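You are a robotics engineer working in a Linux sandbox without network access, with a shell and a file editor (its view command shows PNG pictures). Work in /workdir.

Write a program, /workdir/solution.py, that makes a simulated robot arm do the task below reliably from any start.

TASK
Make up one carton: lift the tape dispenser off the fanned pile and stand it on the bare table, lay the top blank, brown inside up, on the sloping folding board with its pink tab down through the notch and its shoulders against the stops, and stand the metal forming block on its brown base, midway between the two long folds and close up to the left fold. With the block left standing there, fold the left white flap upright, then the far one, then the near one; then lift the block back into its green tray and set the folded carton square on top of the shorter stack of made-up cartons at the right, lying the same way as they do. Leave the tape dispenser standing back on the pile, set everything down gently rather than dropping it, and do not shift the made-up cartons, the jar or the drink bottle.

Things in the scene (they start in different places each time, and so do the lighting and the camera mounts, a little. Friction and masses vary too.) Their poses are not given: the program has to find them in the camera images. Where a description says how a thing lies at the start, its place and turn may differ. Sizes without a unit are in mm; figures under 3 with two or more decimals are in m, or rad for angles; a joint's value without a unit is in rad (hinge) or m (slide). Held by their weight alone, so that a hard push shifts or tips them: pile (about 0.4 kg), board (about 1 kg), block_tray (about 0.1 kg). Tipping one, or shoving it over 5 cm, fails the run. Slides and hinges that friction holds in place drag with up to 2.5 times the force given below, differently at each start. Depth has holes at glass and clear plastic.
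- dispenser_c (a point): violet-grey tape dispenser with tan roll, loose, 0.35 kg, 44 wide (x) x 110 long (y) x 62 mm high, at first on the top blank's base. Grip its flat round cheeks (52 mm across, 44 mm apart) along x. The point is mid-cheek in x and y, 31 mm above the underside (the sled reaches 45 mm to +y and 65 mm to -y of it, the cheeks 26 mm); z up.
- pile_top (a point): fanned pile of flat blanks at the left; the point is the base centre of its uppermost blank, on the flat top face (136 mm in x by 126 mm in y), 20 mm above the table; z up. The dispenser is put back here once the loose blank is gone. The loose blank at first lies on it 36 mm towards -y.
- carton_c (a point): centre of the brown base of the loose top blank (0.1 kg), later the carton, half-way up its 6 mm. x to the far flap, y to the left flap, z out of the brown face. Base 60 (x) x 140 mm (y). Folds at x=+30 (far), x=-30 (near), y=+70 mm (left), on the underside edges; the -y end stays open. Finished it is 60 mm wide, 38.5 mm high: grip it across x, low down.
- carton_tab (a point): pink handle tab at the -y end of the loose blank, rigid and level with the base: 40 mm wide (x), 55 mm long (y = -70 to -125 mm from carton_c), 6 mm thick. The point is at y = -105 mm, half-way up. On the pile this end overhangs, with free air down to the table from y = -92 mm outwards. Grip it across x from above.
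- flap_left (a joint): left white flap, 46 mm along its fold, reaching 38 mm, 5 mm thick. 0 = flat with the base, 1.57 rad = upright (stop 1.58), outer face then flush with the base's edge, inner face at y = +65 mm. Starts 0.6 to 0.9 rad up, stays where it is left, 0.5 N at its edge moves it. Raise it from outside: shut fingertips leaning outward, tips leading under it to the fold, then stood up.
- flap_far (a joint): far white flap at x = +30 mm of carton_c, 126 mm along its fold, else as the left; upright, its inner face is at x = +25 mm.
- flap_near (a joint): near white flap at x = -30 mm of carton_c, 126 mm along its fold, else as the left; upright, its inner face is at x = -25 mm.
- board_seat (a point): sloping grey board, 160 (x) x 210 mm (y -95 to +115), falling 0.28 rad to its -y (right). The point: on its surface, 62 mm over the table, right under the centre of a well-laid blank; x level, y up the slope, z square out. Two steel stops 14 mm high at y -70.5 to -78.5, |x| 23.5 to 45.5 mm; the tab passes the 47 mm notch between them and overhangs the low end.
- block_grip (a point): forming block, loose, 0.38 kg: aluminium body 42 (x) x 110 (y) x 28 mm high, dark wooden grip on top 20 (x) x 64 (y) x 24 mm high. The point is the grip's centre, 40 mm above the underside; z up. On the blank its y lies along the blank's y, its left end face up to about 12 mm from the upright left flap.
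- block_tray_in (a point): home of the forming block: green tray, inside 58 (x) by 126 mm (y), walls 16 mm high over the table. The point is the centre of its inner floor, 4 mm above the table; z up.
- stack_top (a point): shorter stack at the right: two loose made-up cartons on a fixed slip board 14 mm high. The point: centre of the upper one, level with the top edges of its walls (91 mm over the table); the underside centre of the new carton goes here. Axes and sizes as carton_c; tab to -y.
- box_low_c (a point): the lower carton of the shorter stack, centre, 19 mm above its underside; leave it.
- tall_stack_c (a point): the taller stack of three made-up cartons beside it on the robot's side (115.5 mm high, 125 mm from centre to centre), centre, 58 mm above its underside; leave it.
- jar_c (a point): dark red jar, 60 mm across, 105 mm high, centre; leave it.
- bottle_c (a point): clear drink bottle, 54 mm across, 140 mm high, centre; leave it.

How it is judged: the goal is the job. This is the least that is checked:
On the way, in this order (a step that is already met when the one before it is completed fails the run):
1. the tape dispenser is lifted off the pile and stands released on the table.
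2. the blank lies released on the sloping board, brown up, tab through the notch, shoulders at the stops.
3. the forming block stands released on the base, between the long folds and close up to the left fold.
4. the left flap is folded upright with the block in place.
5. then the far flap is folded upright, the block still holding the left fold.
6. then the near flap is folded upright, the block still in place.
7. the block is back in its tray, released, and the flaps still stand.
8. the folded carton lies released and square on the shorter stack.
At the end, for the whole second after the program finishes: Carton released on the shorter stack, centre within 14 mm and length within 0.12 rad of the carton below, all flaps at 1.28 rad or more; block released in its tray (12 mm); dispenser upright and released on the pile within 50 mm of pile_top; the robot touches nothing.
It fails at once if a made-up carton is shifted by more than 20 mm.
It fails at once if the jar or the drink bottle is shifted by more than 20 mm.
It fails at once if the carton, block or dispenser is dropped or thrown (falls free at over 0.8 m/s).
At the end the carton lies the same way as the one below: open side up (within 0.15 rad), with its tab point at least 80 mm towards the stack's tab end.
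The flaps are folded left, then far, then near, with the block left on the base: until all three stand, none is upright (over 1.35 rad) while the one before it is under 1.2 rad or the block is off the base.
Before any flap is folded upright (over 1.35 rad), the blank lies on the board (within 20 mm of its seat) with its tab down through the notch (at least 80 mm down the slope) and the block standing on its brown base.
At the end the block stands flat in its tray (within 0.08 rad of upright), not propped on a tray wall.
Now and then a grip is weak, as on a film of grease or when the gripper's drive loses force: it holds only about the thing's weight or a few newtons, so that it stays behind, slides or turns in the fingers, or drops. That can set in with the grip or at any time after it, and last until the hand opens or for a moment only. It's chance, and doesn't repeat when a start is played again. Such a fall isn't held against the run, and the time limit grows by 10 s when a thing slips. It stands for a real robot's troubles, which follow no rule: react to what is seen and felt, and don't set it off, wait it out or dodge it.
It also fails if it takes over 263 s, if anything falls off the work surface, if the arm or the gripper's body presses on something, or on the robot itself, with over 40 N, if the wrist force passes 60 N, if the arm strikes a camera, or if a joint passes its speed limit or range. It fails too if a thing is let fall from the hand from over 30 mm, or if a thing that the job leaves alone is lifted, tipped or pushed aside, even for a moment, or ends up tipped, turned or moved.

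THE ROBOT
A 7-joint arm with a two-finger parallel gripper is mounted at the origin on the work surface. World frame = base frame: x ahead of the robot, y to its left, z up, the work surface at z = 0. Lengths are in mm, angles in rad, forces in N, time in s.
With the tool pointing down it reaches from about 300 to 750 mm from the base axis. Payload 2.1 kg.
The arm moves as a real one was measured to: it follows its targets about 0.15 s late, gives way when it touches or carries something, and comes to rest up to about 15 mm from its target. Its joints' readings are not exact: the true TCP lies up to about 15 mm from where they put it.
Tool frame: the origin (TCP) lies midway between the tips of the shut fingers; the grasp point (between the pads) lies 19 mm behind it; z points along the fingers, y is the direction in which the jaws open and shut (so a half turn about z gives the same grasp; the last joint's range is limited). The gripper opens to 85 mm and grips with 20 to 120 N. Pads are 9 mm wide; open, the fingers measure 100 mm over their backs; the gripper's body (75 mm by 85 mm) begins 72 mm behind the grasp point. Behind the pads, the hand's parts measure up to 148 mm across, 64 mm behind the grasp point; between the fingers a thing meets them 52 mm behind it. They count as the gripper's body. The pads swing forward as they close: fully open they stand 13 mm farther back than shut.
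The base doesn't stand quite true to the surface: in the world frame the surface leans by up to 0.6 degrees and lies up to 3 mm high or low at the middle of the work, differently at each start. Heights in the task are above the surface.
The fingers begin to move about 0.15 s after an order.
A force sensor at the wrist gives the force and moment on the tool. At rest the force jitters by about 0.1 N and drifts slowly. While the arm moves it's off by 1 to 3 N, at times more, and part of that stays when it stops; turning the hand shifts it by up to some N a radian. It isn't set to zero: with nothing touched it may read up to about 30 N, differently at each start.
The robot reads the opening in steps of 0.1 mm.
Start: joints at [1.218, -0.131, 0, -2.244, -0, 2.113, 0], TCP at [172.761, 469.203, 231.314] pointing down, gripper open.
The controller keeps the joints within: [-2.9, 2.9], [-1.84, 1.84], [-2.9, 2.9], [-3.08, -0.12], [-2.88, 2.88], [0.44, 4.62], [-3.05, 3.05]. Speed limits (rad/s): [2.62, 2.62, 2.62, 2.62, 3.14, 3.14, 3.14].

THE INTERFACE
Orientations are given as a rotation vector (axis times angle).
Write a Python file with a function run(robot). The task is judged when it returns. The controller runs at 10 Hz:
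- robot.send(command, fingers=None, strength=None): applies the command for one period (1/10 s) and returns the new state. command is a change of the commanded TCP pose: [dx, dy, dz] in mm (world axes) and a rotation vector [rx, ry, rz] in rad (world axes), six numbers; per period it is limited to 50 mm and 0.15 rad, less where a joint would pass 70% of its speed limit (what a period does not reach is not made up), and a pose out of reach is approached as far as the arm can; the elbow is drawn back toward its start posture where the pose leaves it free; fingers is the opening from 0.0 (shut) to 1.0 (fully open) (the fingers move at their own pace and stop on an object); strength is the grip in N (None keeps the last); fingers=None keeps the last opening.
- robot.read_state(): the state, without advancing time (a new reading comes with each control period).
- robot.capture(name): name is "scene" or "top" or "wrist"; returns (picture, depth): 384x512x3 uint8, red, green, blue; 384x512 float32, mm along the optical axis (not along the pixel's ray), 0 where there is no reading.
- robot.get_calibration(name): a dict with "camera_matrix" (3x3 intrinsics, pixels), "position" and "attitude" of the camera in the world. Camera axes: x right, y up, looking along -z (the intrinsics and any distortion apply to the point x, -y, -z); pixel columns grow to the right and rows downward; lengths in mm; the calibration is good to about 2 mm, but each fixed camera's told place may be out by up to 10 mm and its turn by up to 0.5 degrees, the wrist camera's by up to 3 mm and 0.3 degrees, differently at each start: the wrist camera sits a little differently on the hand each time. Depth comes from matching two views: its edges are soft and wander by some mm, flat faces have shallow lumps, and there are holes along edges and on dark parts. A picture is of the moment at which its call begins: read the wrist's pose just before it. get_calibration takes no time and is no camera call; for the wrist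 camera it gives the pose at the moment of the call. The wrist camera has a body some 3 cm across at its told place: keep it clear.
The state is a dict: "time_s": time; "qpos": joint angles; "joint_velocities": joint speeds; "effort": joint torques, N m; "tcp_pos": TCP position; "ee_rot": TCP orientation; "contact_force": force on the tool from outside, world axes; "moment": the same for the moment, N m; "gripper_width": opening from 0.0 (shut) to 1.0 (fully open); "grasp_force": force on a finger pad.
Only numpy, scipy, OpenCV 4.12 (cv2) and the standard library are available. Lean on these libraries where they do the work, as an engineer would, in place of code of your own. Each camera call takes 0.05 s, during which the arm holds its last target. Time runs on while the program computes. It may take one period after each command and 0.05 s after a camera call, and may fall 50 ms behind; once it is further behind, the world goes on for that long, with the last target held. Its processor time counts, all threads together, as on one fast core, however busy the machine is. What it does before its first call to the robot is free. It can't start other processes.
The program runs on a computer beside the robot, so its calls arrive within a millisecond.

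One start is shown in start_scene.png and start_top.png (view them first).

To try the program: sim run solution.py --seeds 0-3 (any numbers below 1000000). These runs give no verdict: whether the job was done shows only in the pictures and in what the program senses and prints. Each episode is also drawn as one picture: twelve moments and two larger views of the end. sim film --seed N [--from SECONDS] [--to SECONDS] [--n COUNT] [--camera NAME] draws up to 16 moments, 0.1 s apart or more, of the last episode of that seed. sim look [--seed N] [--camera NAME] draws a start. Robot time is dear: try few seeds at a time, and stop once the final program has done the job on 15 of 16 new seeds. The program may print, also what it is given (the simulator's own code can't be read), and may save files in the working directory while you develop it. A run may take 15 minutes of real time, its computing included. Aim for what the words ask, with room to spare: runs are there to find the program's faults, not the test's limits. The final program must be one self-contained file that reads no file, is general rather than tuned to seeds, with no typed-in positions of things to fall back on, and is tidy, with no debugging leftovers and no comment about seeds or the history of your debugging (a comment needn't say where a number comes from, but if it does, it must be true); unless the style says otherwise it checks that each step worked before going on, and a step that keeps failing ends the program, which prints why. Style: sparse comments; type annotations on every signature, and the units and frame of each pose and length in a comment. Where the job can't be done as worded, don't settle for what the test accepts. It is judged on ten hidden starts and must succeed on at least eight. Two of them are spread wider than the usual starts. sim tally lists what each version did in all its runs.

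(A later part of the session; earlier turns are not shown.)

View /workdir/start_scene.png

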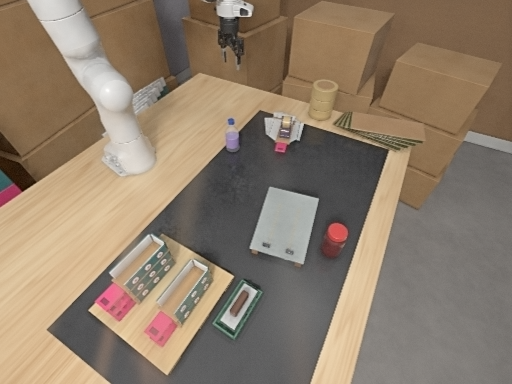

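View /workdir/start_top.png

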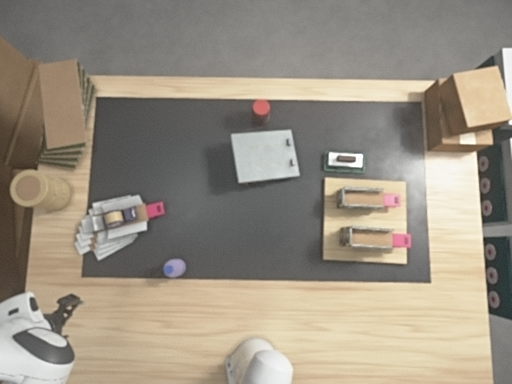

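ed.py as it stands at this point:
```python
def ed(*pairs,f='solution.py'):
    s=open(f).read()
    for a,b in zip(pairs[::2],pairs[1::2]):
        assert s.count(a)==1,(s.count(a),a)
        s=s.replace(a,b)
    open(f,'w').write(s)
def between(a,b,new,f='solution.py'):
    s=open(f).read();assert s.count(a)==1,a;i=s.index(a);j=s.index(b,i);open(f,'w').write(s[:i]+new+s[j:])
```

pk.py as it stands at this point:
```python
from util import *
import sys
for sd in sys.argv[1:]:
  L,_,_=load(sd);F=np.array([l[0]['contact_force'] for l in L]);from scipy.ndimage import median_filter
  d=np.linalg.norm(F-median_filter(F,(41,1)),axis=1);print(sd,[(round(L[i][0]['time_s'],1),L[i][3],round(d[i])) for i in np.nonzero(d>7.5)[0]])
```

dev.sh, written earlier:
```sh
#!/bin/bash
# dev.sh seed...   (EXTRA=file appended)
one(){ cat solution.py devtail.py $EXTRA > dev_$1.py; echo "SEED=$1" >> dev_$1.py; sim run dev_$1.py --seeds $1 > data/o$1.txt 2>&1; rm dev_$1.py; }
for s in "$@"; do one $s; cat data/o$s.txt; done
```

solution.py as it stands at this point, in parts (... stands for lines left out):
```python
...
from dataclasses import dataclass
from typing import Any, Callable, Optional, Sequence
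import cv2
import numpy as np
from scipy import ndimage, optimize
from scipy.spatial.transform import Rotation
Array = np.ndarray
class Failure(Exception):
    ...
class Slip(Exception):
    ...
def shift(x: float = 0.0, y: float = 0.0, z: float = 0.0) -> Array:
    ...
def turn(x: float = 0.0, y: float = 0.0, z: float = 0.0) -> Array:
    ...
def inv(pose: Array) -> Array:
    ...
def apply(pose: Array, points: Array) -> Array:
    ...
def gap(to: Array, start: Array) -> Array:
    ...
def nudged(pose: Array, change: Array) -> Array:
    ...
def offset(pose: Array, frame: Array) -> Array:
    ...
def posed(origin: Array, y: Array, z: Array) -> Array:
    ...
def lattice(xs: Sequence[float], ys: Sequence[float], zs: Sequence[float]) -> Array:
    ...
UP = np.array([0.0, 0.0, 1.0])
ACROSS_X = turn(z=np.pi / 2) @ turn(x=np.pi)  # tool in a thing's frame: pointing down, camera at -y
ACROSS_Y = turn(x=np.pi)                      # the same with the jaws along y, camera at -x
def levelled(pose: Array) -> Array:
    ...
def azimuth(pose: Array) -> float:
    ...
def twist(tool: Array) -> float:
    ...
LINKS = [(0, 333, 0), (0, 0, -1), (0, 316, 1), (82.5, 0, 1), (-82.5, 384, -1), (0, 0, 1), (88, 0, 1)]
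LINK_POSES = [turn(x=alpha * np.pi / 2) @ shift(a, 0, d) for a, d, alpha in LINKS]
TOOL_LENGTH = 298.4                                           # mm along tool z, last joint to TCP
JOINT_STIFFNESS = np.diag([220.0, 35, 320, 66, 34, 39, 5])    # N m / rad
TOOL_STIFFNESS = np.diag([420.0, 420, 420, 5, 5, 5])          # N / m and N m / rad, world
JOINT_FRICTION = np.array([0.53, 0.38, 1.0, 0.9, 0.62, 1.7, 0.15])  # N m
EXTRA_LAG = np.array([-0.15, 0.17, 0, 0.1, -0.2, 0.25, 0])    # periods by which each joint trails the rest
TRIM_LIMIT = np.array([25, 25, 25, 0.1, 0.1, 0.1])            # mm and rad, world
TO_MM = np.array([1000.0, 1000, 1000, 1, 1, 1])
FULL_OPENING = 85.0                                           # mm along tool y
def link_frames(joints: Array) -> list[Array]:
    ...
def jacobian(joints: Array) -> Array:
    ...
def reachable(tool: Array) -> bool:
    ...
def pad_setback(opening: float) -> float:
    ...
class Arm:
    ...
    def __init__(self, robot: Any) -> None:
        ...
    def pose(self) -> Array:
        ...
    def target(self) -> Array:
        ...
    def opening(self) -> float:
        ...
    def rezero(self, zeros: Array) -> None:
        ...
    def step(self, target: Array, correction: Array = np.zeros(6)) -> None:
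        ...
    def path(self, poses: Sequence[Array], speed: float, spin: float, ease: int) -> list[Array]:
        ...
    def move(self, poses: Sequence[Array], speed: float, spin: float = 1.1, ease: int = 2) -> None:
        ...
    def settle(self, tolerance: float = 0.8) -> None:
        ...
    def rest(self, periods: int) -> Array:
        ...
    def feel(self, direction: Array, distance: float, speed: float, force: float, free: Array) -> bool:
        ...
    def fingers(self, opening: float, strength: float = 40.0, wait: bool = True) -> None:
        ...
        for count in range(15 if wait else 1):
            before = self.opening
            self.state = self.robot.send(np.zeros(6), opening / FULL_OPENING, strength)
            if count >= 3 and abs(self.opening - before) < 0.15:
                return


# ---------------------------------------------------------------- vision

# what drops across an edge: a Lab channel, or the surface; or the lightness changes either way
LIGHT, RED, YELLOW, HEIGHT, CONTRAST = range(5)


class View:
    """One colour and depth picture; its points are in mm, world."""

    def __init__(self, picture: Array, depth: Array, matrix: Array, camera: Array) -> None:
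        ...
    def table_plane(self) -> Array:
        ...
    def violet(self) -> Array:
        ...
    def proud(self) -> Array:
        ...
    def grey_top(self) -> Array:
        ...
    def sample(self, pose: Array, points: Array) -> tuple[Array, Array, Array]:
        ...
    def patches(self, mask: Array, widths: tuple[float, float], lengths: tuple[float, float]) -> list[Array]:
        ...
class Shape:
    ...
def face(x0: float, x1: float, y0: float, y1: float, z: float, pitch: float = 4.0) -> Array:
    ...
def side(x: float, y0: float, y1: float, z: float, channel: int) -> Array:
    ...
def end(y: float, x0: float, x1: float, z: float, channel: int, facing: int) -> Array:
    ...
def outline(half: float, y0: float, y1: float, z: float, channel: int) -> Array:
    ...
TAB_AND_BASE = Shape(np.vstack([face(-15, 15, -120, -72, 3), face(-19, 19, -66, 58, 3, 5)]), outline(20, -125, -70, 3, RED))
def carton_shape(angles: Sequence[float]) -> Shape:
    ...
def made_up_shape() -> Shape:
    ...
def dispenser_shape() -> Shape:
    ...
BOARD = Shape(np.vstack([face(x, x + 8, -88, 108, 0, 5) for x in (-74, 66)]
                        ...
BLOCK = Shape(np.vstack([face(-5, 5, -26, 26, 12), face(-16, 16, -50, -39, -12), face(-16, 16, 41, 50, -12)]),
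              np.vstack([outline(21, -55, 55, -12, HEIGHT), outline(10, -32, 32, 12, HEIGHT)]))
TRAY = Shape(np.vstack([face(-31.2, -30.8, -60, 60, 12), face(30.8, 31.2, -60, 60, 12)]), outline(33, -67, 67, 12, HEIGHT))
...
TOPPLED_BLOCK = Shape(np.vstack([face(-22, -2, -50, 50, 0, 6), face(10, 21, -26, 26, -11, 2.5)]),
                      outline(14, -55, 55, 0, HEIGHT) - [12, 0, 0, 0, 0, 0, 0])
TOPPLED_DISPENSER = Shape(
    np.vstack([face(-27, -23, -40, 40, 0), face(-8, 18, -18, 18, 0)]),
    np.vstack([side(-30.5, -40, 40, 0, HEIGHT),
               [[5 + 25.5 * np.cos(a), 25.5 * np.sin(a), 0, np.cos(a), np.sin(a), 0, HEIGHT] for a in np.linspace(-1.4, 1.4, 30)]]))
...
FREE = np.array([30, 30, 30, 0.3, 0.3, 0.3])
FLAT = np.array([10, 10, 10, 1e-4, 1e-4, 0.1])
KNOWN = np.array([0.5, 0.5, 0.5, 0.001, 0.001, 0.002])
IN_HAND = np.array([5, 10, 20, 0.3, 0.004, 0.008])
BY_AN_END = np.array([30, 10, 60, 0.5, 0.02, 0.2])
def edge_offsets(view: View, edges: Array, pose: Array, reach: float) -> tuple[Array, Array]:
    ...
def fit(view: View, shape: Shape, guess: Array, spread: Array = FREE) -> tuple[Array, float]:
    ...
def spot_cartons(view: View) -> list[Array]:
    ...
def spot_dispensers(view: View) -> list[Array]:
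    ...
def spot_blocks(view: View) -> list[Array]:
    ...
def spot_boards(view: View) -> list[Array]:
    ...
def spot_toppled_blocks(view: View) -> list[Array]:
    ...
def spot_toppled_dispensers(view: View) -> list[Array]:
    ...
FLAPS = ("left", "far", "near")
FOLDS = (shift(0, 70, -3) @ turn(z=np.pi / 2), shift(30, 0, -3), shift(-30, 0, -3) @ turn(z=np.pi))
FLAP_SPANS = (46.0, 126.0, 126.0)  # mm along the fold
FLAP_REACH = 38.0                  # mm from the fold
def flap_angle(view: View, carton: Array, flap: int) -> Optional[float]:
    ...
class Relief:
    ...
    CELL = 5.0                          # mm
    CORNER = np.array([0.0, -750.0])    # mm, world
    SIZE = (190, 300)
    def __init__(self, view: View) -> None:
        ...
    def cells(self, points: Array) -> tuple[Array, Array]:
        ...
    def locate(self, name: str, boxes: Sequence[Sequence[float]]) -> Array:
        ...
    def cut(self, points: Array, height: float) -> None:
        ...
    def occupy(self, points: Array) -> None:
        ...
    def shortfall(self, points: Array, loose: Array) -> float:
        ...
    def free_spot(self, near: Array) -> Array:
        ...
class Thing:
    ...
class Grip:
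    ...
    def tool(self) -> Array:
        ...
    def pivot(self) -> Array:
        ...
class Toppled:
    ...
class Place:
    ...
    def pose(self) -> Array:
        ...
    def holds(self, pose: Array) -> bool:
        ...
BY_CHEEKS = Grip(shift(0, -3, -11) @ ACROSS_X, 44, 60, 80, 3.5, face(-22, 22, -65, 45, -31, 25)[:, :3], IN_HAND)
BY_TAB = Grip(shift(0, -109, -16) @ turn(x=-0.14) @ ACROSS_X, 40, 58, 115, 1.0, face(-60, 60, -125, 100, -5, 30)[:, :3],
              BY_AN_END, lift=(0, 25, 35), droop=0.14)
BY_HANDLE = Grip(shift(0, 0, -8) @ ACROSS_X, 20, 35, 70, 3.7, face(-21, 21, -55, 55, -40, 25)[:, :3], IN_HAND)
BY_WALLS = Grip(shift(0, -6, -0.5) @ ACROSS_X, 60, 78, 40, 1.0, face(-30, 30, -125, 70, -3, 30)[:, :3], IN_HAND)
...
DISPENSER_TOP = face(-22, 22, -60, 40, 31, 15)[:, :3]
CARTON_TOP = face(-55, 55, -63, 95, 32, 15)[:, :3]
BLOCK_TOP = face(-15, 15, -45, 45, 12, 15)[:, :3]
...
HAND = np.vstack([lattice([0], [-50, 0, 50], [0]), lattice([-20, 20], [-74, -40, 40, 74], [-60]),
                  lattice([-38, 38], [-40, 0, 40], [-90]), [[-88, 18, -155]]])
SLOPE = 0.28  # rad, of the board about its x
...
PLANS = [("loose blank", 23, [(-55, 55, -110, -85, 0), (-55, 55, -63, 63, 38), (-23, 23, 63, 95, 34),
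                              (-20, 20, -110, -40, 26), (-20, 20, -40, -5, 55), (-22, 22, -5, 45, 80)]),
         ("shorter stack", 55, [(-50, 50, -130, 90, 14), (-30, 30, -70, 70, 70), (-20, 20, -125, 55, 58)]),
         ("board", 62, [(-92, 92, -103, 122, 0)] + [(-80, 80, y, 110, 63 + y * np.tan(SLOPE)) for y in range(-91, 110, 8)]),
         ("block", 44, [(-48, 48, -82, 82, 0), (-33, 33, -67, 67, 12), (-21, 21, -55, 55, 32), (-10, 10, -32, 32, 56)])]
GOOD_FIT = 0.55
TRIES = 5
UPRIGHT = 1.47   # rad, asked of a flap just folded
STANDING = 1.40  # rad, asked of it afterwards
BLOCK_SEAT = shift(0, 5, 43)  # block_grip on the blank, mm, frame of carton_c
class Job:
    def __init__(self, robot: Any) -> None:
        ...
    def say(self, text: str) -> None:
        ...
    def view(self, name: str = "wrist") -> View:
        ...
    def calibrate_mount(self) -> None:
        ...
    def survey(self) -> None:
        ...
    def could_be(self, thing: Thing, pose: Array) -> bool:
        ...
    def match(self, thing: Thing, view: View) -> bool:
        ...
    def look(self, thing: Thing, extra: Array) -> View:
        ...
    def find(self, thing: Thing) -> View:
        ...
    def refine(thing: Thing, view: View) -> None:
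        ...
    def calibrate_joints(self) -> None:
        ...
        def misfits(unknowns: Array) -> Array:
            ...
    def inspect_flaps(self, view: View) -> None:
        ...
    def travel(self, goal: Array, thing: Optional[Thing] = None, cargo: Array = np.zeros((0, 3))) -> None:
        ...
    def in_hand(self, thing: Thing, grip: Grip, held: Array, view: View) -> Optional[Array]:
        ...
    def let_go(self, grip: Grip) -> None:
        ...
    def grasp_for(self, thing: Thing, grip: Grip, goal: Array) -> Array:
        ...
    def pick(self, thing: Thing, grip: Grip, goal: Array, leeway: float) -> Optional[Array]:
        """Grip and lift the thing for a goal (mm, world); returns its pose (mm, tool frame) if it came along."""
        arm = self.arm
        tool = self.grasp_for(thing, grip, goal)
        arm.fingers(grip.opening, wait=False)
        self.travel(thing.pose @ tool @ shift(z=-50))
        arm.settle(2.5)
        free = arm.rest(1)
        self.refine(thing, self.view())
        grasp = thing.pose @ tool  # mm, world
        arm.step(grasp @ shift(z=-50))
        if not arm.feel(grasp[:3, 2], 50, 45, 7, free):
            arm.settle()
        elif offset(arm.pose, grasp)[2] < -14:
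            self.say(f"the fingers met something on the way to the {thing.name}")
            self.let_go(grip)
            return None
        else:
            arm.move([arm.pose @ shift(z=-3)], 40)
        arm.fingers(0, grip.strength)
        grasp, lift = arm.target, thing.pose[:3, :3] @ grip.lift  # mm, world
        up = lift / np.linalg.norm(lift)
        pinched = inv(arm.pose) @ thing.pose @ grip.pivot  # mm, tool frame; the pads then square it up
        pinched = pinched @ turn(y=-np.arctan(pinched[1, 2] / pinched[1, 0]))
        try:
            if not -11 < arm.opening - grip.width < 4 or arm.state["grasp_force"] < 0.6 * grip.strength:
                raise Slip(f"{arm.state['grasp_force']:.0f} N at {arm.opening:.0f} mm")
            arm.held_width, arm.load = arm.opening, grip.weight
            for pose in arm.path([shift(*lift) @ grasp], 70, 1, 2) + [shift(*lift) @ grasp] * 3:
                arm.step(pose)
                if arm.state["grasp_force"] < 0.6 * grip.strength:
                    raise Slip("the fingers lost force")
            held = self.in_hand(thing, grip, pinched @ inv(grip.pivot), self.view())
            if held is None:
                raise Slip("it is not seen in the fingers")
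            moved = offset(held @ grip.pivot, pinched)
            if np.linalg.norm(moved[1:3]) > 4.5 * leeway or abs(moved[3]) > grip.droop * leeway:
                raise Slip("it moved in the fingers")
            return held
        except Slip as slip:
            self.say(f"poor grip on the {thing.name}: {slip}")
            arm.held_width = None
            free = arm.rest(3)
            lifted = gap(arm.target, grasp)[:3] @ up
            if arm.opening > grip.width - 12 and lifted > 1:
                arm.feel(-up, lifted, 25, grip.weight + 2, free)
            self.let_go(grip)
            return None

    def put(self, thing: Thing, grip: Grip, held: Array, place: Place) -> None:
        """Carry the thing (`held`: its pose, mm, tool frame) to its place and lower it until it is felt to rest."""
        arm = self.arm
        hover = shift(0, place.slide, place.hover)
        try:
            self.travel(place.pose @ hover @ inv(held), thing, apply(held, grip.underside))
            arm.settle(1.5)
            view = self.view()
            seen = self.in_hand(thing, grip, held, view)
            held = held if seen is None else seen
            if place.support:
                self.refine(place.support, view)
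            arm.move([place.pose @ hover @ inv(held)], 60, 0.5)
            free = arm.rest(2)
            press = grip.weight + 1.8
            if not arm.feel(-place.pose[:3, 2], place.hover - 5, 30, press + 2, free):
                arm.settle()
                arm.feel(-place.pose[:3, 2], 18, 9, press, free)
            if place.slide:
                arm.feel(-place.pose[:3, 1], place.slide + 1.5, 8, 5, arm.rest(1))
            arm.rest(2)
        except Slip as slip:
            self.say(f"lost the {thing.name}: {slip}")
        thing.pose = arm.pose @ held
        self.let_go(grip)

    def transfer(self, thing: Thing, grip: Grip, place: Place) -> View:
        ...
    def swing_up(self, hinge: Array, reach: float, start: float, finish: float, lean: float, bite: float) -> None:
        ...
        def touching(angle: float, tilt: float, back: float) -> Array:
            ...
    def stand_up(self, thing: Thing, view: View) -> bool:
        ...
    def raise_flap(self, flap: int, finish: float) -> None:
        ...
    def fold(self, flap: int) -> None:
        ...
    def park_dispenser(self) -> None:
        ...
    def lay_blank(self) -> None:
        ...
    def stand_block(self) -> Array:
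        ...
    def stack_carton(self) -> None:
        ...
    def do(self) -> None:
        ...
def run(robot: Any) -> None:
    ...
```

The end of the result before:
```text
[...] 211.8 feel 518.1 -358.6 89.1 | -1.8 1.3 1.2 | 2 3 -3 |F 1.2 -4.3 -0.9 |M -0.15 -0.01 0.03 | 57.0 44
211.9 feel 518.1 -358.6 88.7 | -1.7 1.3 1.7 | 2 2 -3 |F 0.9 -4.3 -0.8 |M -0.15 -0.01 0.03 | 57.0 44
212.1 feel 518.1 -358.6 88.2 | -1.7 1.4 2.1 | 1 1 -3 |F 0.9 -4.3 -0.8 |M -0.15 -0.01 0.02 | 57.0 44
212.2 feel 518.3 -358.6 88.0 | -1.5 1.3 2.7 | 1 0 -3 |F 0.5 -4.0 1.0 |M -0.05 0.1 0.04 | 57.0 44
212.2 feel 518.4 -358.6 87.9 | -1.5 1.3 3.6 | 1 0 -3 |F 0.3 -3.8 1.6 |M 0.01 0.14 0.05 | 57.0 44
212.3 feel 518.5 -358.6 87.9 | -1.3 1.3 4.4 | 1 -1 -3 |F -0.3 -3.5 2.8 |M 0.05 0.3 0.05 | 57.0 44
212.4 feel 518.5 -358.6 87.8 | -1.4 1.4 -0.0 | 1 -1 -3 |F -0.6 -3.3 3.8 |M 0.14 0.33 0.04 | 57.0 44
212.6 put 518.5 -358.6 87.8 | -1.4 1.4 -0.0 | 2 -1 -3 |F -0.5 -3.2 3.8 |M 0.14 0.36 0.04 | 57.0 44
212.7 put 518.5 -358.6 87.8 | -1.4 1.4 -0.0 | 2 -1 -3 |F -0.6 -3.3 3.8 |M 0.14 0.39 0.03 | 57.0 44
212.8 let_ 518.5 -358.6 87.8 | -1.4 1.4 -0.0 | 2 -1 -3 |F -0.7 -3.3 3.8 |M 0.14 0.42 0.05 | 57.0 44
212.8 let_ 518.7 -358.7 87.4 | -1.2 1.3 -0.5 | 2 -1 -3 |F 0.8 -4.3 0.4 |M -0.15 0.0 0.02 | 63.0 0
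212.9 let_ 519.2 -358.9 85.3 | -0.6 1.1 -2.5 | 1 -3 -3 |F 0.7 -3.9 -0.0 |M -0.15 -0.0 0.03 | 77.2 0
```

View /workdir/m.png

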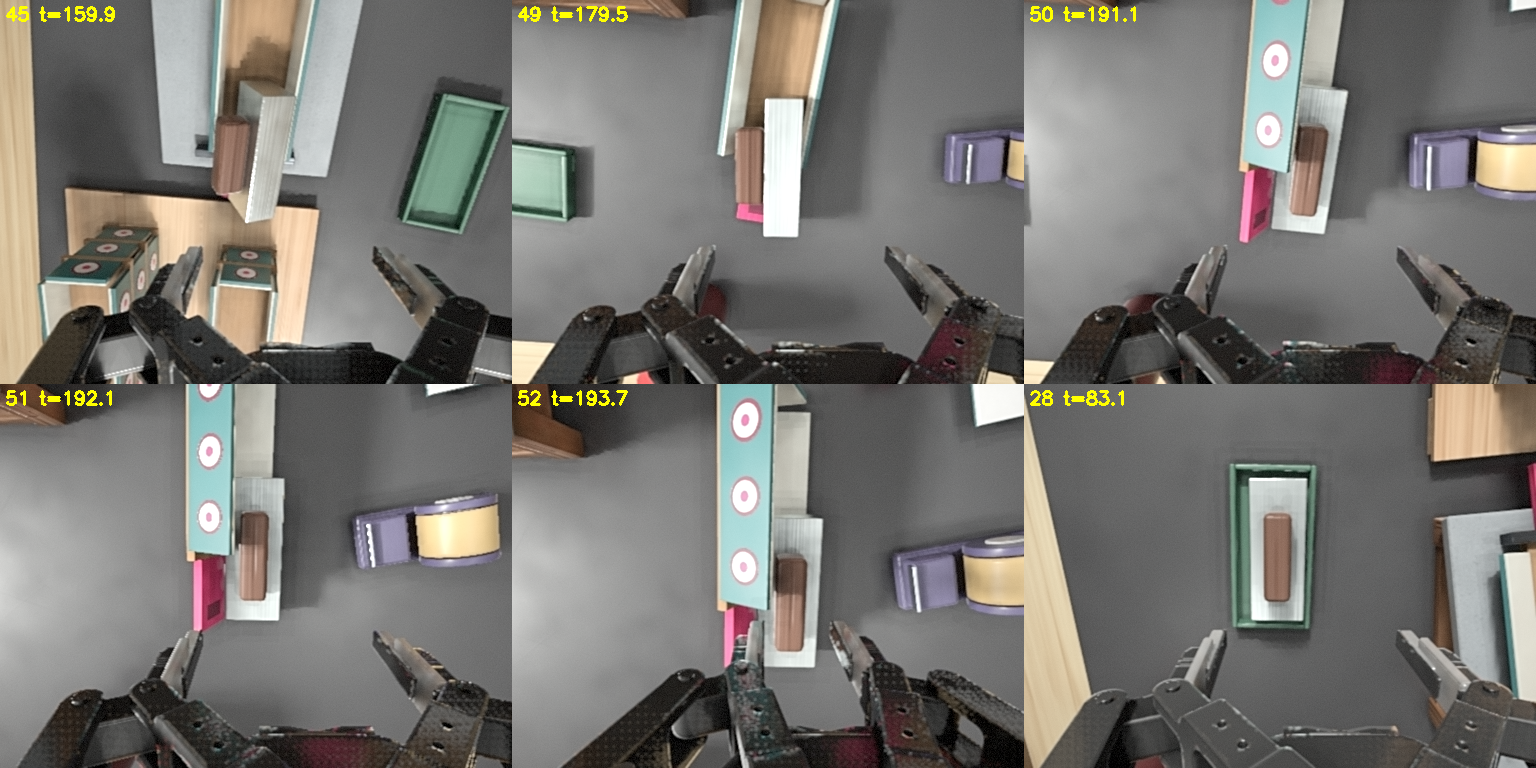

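```bash
cd /workdir; python3 - <<'E'
from ed import *
ed('''

# ---------------------------------------------------------------- vision''','''
    def grip(self, width: float, strength: float) -> None:
        """Close on a thing `width` mm wide (tool y), slowly, as the pads swing forward and press it on its support."""
        for opening in width + np.array([8, 4, 2.5, 1.5, 0.5, -0.5, -1.5, -2.5]):
            self.fingers(opening, 20, wait=False)
        self.fingers(0, 20, wait=False)
        self.fingers(0, (20 + strength) / 2, wait=False)
        self.fingers(0, strength)


# ---------------------------------------------------------------- vision''','arm.fingers(0, grip.strength)','arm.grip(grip.width, grip.strength)',
'''place.hover - 5, 30, press + 2, free):
                arm.settle()
                arm.feel(-place.pose[:3, 2], 18, 9''','''place.hover - 8, 22, press + 1, free):
                arm.feel(-place.pose[:3, 2], 22, 8''','not -11 < arm.opening','not -13 < arm.opening','arm.opening > grip.width - 12','arm.opening > grip.width - 13')
E
cat > drop2.py <<'E'
PLAN={9:{1:(14,'weak',99),4:(16,'drop',3)},10:{1:(13,'weak',3),4:(9,'drop',3)},11:{}}
ST={'n':-1,'k':None,'done':set()}
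_tr=Job.transfer;_put=Job.put
def tr(s,*a): ST['n']+=1;return _tr(s,*a)
def put(s,*a):
    ST['k']=0;r=_put(s,*a);ST['k']=None;ST['done'].add(ST['n']);return r
Job.transfer=tr;Job.put=put
def tamper(rec,f,g):
    p=PLAN[SEED].get(ST['n'])
    if p and ST['k'] is not None and ST['n'] not in ST['done']:
        ST['k']+=1;at,kind,n=p
        if ST['k']==at: ev('DROP');return ((rec.job.arm.opening+14)/85,g) if kind=='drop' else (0.,20.)
        if ST['k']==at+n and n<50: return (0.,g) if kind=='drop' else (0.,115.)
    return f,g
E
time EXTRA=drop2.py ./dev.sh 9 10 11; grep -h -A14 DROP data/r9.txt data/r10.txt; grep miss data/r11.txt; python3 pk.py 9 10 11
```

```text
seed 9: ran (178.57 s, 0.57 s of it while the program computed)
  peaks (forces smoothed over 0.04 s; joint_speed as a share of its limit): {'wrist_N': 6.91, 'joint_speed': 0.57}
  printed:
      29.6 s  dispenser set down 0.9 mm from its place
      52.1 s  carton set down 1.5 mm from its place
      72.3 s  block set down 0.6 mm from its place
      83.3 s  left flap at 1.58 rad
      94.6 s  far flap at 1.56 rad
     104.7 s  near flap at 1.58 rad
     123.2 s  block set down 0.5 mm from its place
     136.3 s  lost the carton: it left the fingers
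     156.7 s  carton set down 0.8 mm from its place
     177.2 s  dispenser set down 0.3 mm from its place
     177.2 s  done
seed 9 drawn, picture: /workdir/pics/film_28_9.png
1 run
seed 10: ran (181.57 s, 0.57 s of it while the program computed)
  peaks (forces smoothed over 0.04 s; joint_speed as a share of its limit): {'wrist_N': 9.97, 'joint_speed': 0.48}
  printed:
      31.9 s  dispenser set down 1.9 mm from its place
      53.2 s  carton set down 3.1 mm from its place
      73.9 s  block set down 0.7 mm from its place
      85.3 s  left flap at 1.58 rad
      96.0 s  far flap at 1.58 rad
     106.5 s  near flap at 1.56 rad
     125.6 s  block set down 0.7 mm from its place
     136.7 s  lost the carton: it left the fingers
     158.9 s  carton set down 0.4 mm from its place
     180.2 s  dispenser set down 2.2 mm from its place
     180.2 s  done
seed 10 drawn, picture: /workdir/pics/film_29_10.png
1 run
seed 11: ran (162.23 s, 0.63 s of it while the program computed)
  peaks (forces smoothed over 0.04 s; joint_speed as a share of its limit): {'wrist_N': 6.38, 'joint_speed': 0.65}
  printed:
      30.8 s  dispenser set down 0.9 mm from its place
      52.3 s  carton set down 3.2 mm from its place
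      70.1 s  block set down 0.6 mm from its place
      82.3 s  left flap at 1.55 rad
      93.7 s  far flap at 1.56 rad
     103.7 s  near flap at 1.58 rad
     121.8 s  block set down 0.7 mm from its place
     143.1 s  carton set down 0.7 mm from its place
     160.8 s  dispenser set down 0.7 mm from its place
     160.8 s  done
seed 11 drawn, picture: /workdir/pics/film_27_11.png
1 run
  40.7 DROP
  41.0 WEAK 38
  45.1   inhand 16 carton 0.99 [-0.415 -2.225 -6.367 -0.164 -0.062  0.002] 36.4 45.4
  45.1   refine board 0.4 [ 0.  0.  0.  0.  0. -0.]
  46.9   feel False 17 13.9 [-0.1 -0.3  0.5]
  48.2   feel True 22 7.8 [-0.1 -1.   2.6]
  48.9   feel False 5.5 3.2 [ 0.4  1.3 -1.5]
  52.1   match 17 carton True [0.4 1.  1. ] [568.62   10.332  65.012   0.274  -0.005  -0.083]
  52.1   refine board 0.97 [-0.374 -0.165 -0.075  0.     0.    -0.   ]
  52.1 carton set down 1.5 mm from its place
  52.1   miss [ 0.76   1.24  -0.23  -0.001  0.001  0.   ]
  52.1   flaps [0.61 0.85 0.91] [ 0.76   0.74   2.77  -0.001  0.001  0.   ]
  53.7   match 18 block True [0.97 0.98 0.98] [ 681.074 -220.485   44.941   -0.007    0.013    0.207]
  56.0   refine block 0.95 [ 0.162 -0.171  0.097 -0.     0.    -0.001]
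  57.2   feel False 50 42.6 [0.1 0.3 0. ]
--
 135.6 DROP
 135.7 WEAK 0
 136.3 lost the carton: it left the fingers
 139.6   match 35 carton True [0.97 0.82 0.  ] [ 532.328 -141.854   32.899    0.115   -0.005   -0.067]
 141.2   match 36 carton True [0.   0.19 0.76] [ 532.224 -142.029   32.86     0.114    0.001   -0.068]
 143.1   refine carton 0.76 [-0.035 -0.098  0.12  -0.001  0.    -0.   ]
 144.3   feel False 50 42.0 [-0.2 -0.   0. ]
 147.2   inhand 38 carton 0.88 [-0.202  0.053 -0.828 -0.    -0.001 -0.001] 57.1 42.7
 150.8   inhand 39 carton 0.89 [-0.169  0.053 -0.833  0.    -0.002  0.002] 57.1 42.7
 152.0   feel False 12.0 9.2 [0.5 0.2 0.2]
 153.6   feel True 22 8.1 [-0.6  0.6  4.8]
 156.7   match 40 carton True [0.89 1.   1.  ] [ 498.521 -340.846   96.138   -0.005    0.006   -0.08 ]
 156.7 carton set down 0.8 mm from its place
 156.7   miss [ 0.223  0.788 -0.174  0.001  0.     0.005]
 156.7   flaps [1.57 1.56 1.58] [ -39.971 -333.374  128.932   -0.28     0.001    0.004]
--
  41.3 DROP
  46.3   inhand 16 carton 0.93 [-0.304 -0.885 -0.99  -0.056  0.007  0.006] 33.1 114.7
  46.3   refine board 0.4 [ 0. -0.  0. -0. -0. -0.]
  47.8   feel False 17 13.3 [-0.1 -0.2  0.4]
  49.3   feel True 22 8.9 [-1.9 -0.7  3.5]
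  50.0   feel False 5.5 4.0 [ 1.2  2.  -0.2]
  53.2   match 17 carton True [0.4 1.  1. ] [461.782  47.27   67.486   0.284  -0.01   -0.147]
  53.2   refine board 0.96 [-0.191  0.471 -0.274  0.001 -0.     0.   ]
  53.2 carton set down 3.1 mm from its place
  53.2   miss [ 3.126  0.051 -0.074  0.002 -0.    -0.006]
  53.2   flaps [0.77 0.82 0.86] [ 3.126 -0.449  2.926  0.002 -0.    -0.006]
  54.8   match 18 block True [0.96 0.97 0.97] [ 618.397 -156.098   44.952    0.005    0.006   -0.089]
  57.1   refine block 0.99 [ 0.157 -0.279  0.207  0.    -0.    -0.   ]
  58.3   feel False 50 42.5 [ 0.3 -0.3  0.1]
  62.4   inhand 20 block 0.98 [ 0.459  0.075 -0.185  0.002  0.001 -0.005] 16.6 70.0
--
 136.0 DROP
 136.1 WEAK 0
 136.7 lost the carton: it left the fingers
 140.0   match 35 carton True [0.98 0.59 0.  ] [454.425  40.943  72.937   0.18   -0.01   -0.08 ]
 141.6   match 36 carton True [0. 1. 1.] [464.427  39.646  72.903   0.181   0.001  -0.175]
 143.2   refine carton 1.0 [ 0.109  0.193  0.089 -0.    -0.     0.001]
 144.4   feel False 50 41.9 [ 0.1 -0.5  0.1]
 147.6   inhand 38 carton 0.99 [ 0.216  0.866 -0.939  0.001  0.001 -0.001] 57.1 42.7
 153.1   inhand 39 carton 0.97 [ 0.107  0.922 -1.003  0.002  0.001  0.   ] 57.1 42.7
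 154.3   feel False 12.0 9.1 [-0.4  0.5  0.2]
 155.8   feel True 22 7.9 [-1.1  0.6  3.9]
 158.9   match 40 carton True [1.   0.28 1.  ] [ 504.25  -367.972   95.112    0.006    0.01    -0.143]
 158.9 carton set down 0.4 mm from its place
 158.9   miss [-0.397  0.18   0.029  0.    -0.001  0.011]
 158.9   flaps [1.57 1.56 1.58] [ 103.036 -381.668  143.218   -0.276    0.      -0.003]
  30.8   miss [ 0.018  0.895  2.13   0.017 -0.002 -0.007]
  52.3   miss [ 3.158 -0.14  -0.126 -0.     0.002  0.005]
  70.1   miss [-0.602 -0.084  0.15   0.    -0.001  0.004]
 121.8   miss [-0.024  0.651  0.4   -0.001  0.001  0.005]
 143.1   miss [-0.158  0.655  0.07   0.001  0.001  0.004]
 160.8   miss [ 0.323 -0.668  1.159  0.016 -0.006 -0.016]
9 [(26.5, 'feel', 9)]
10 []
11 []

real	4m14.978s
user	0m0.115s
sys	0m0.034s
```

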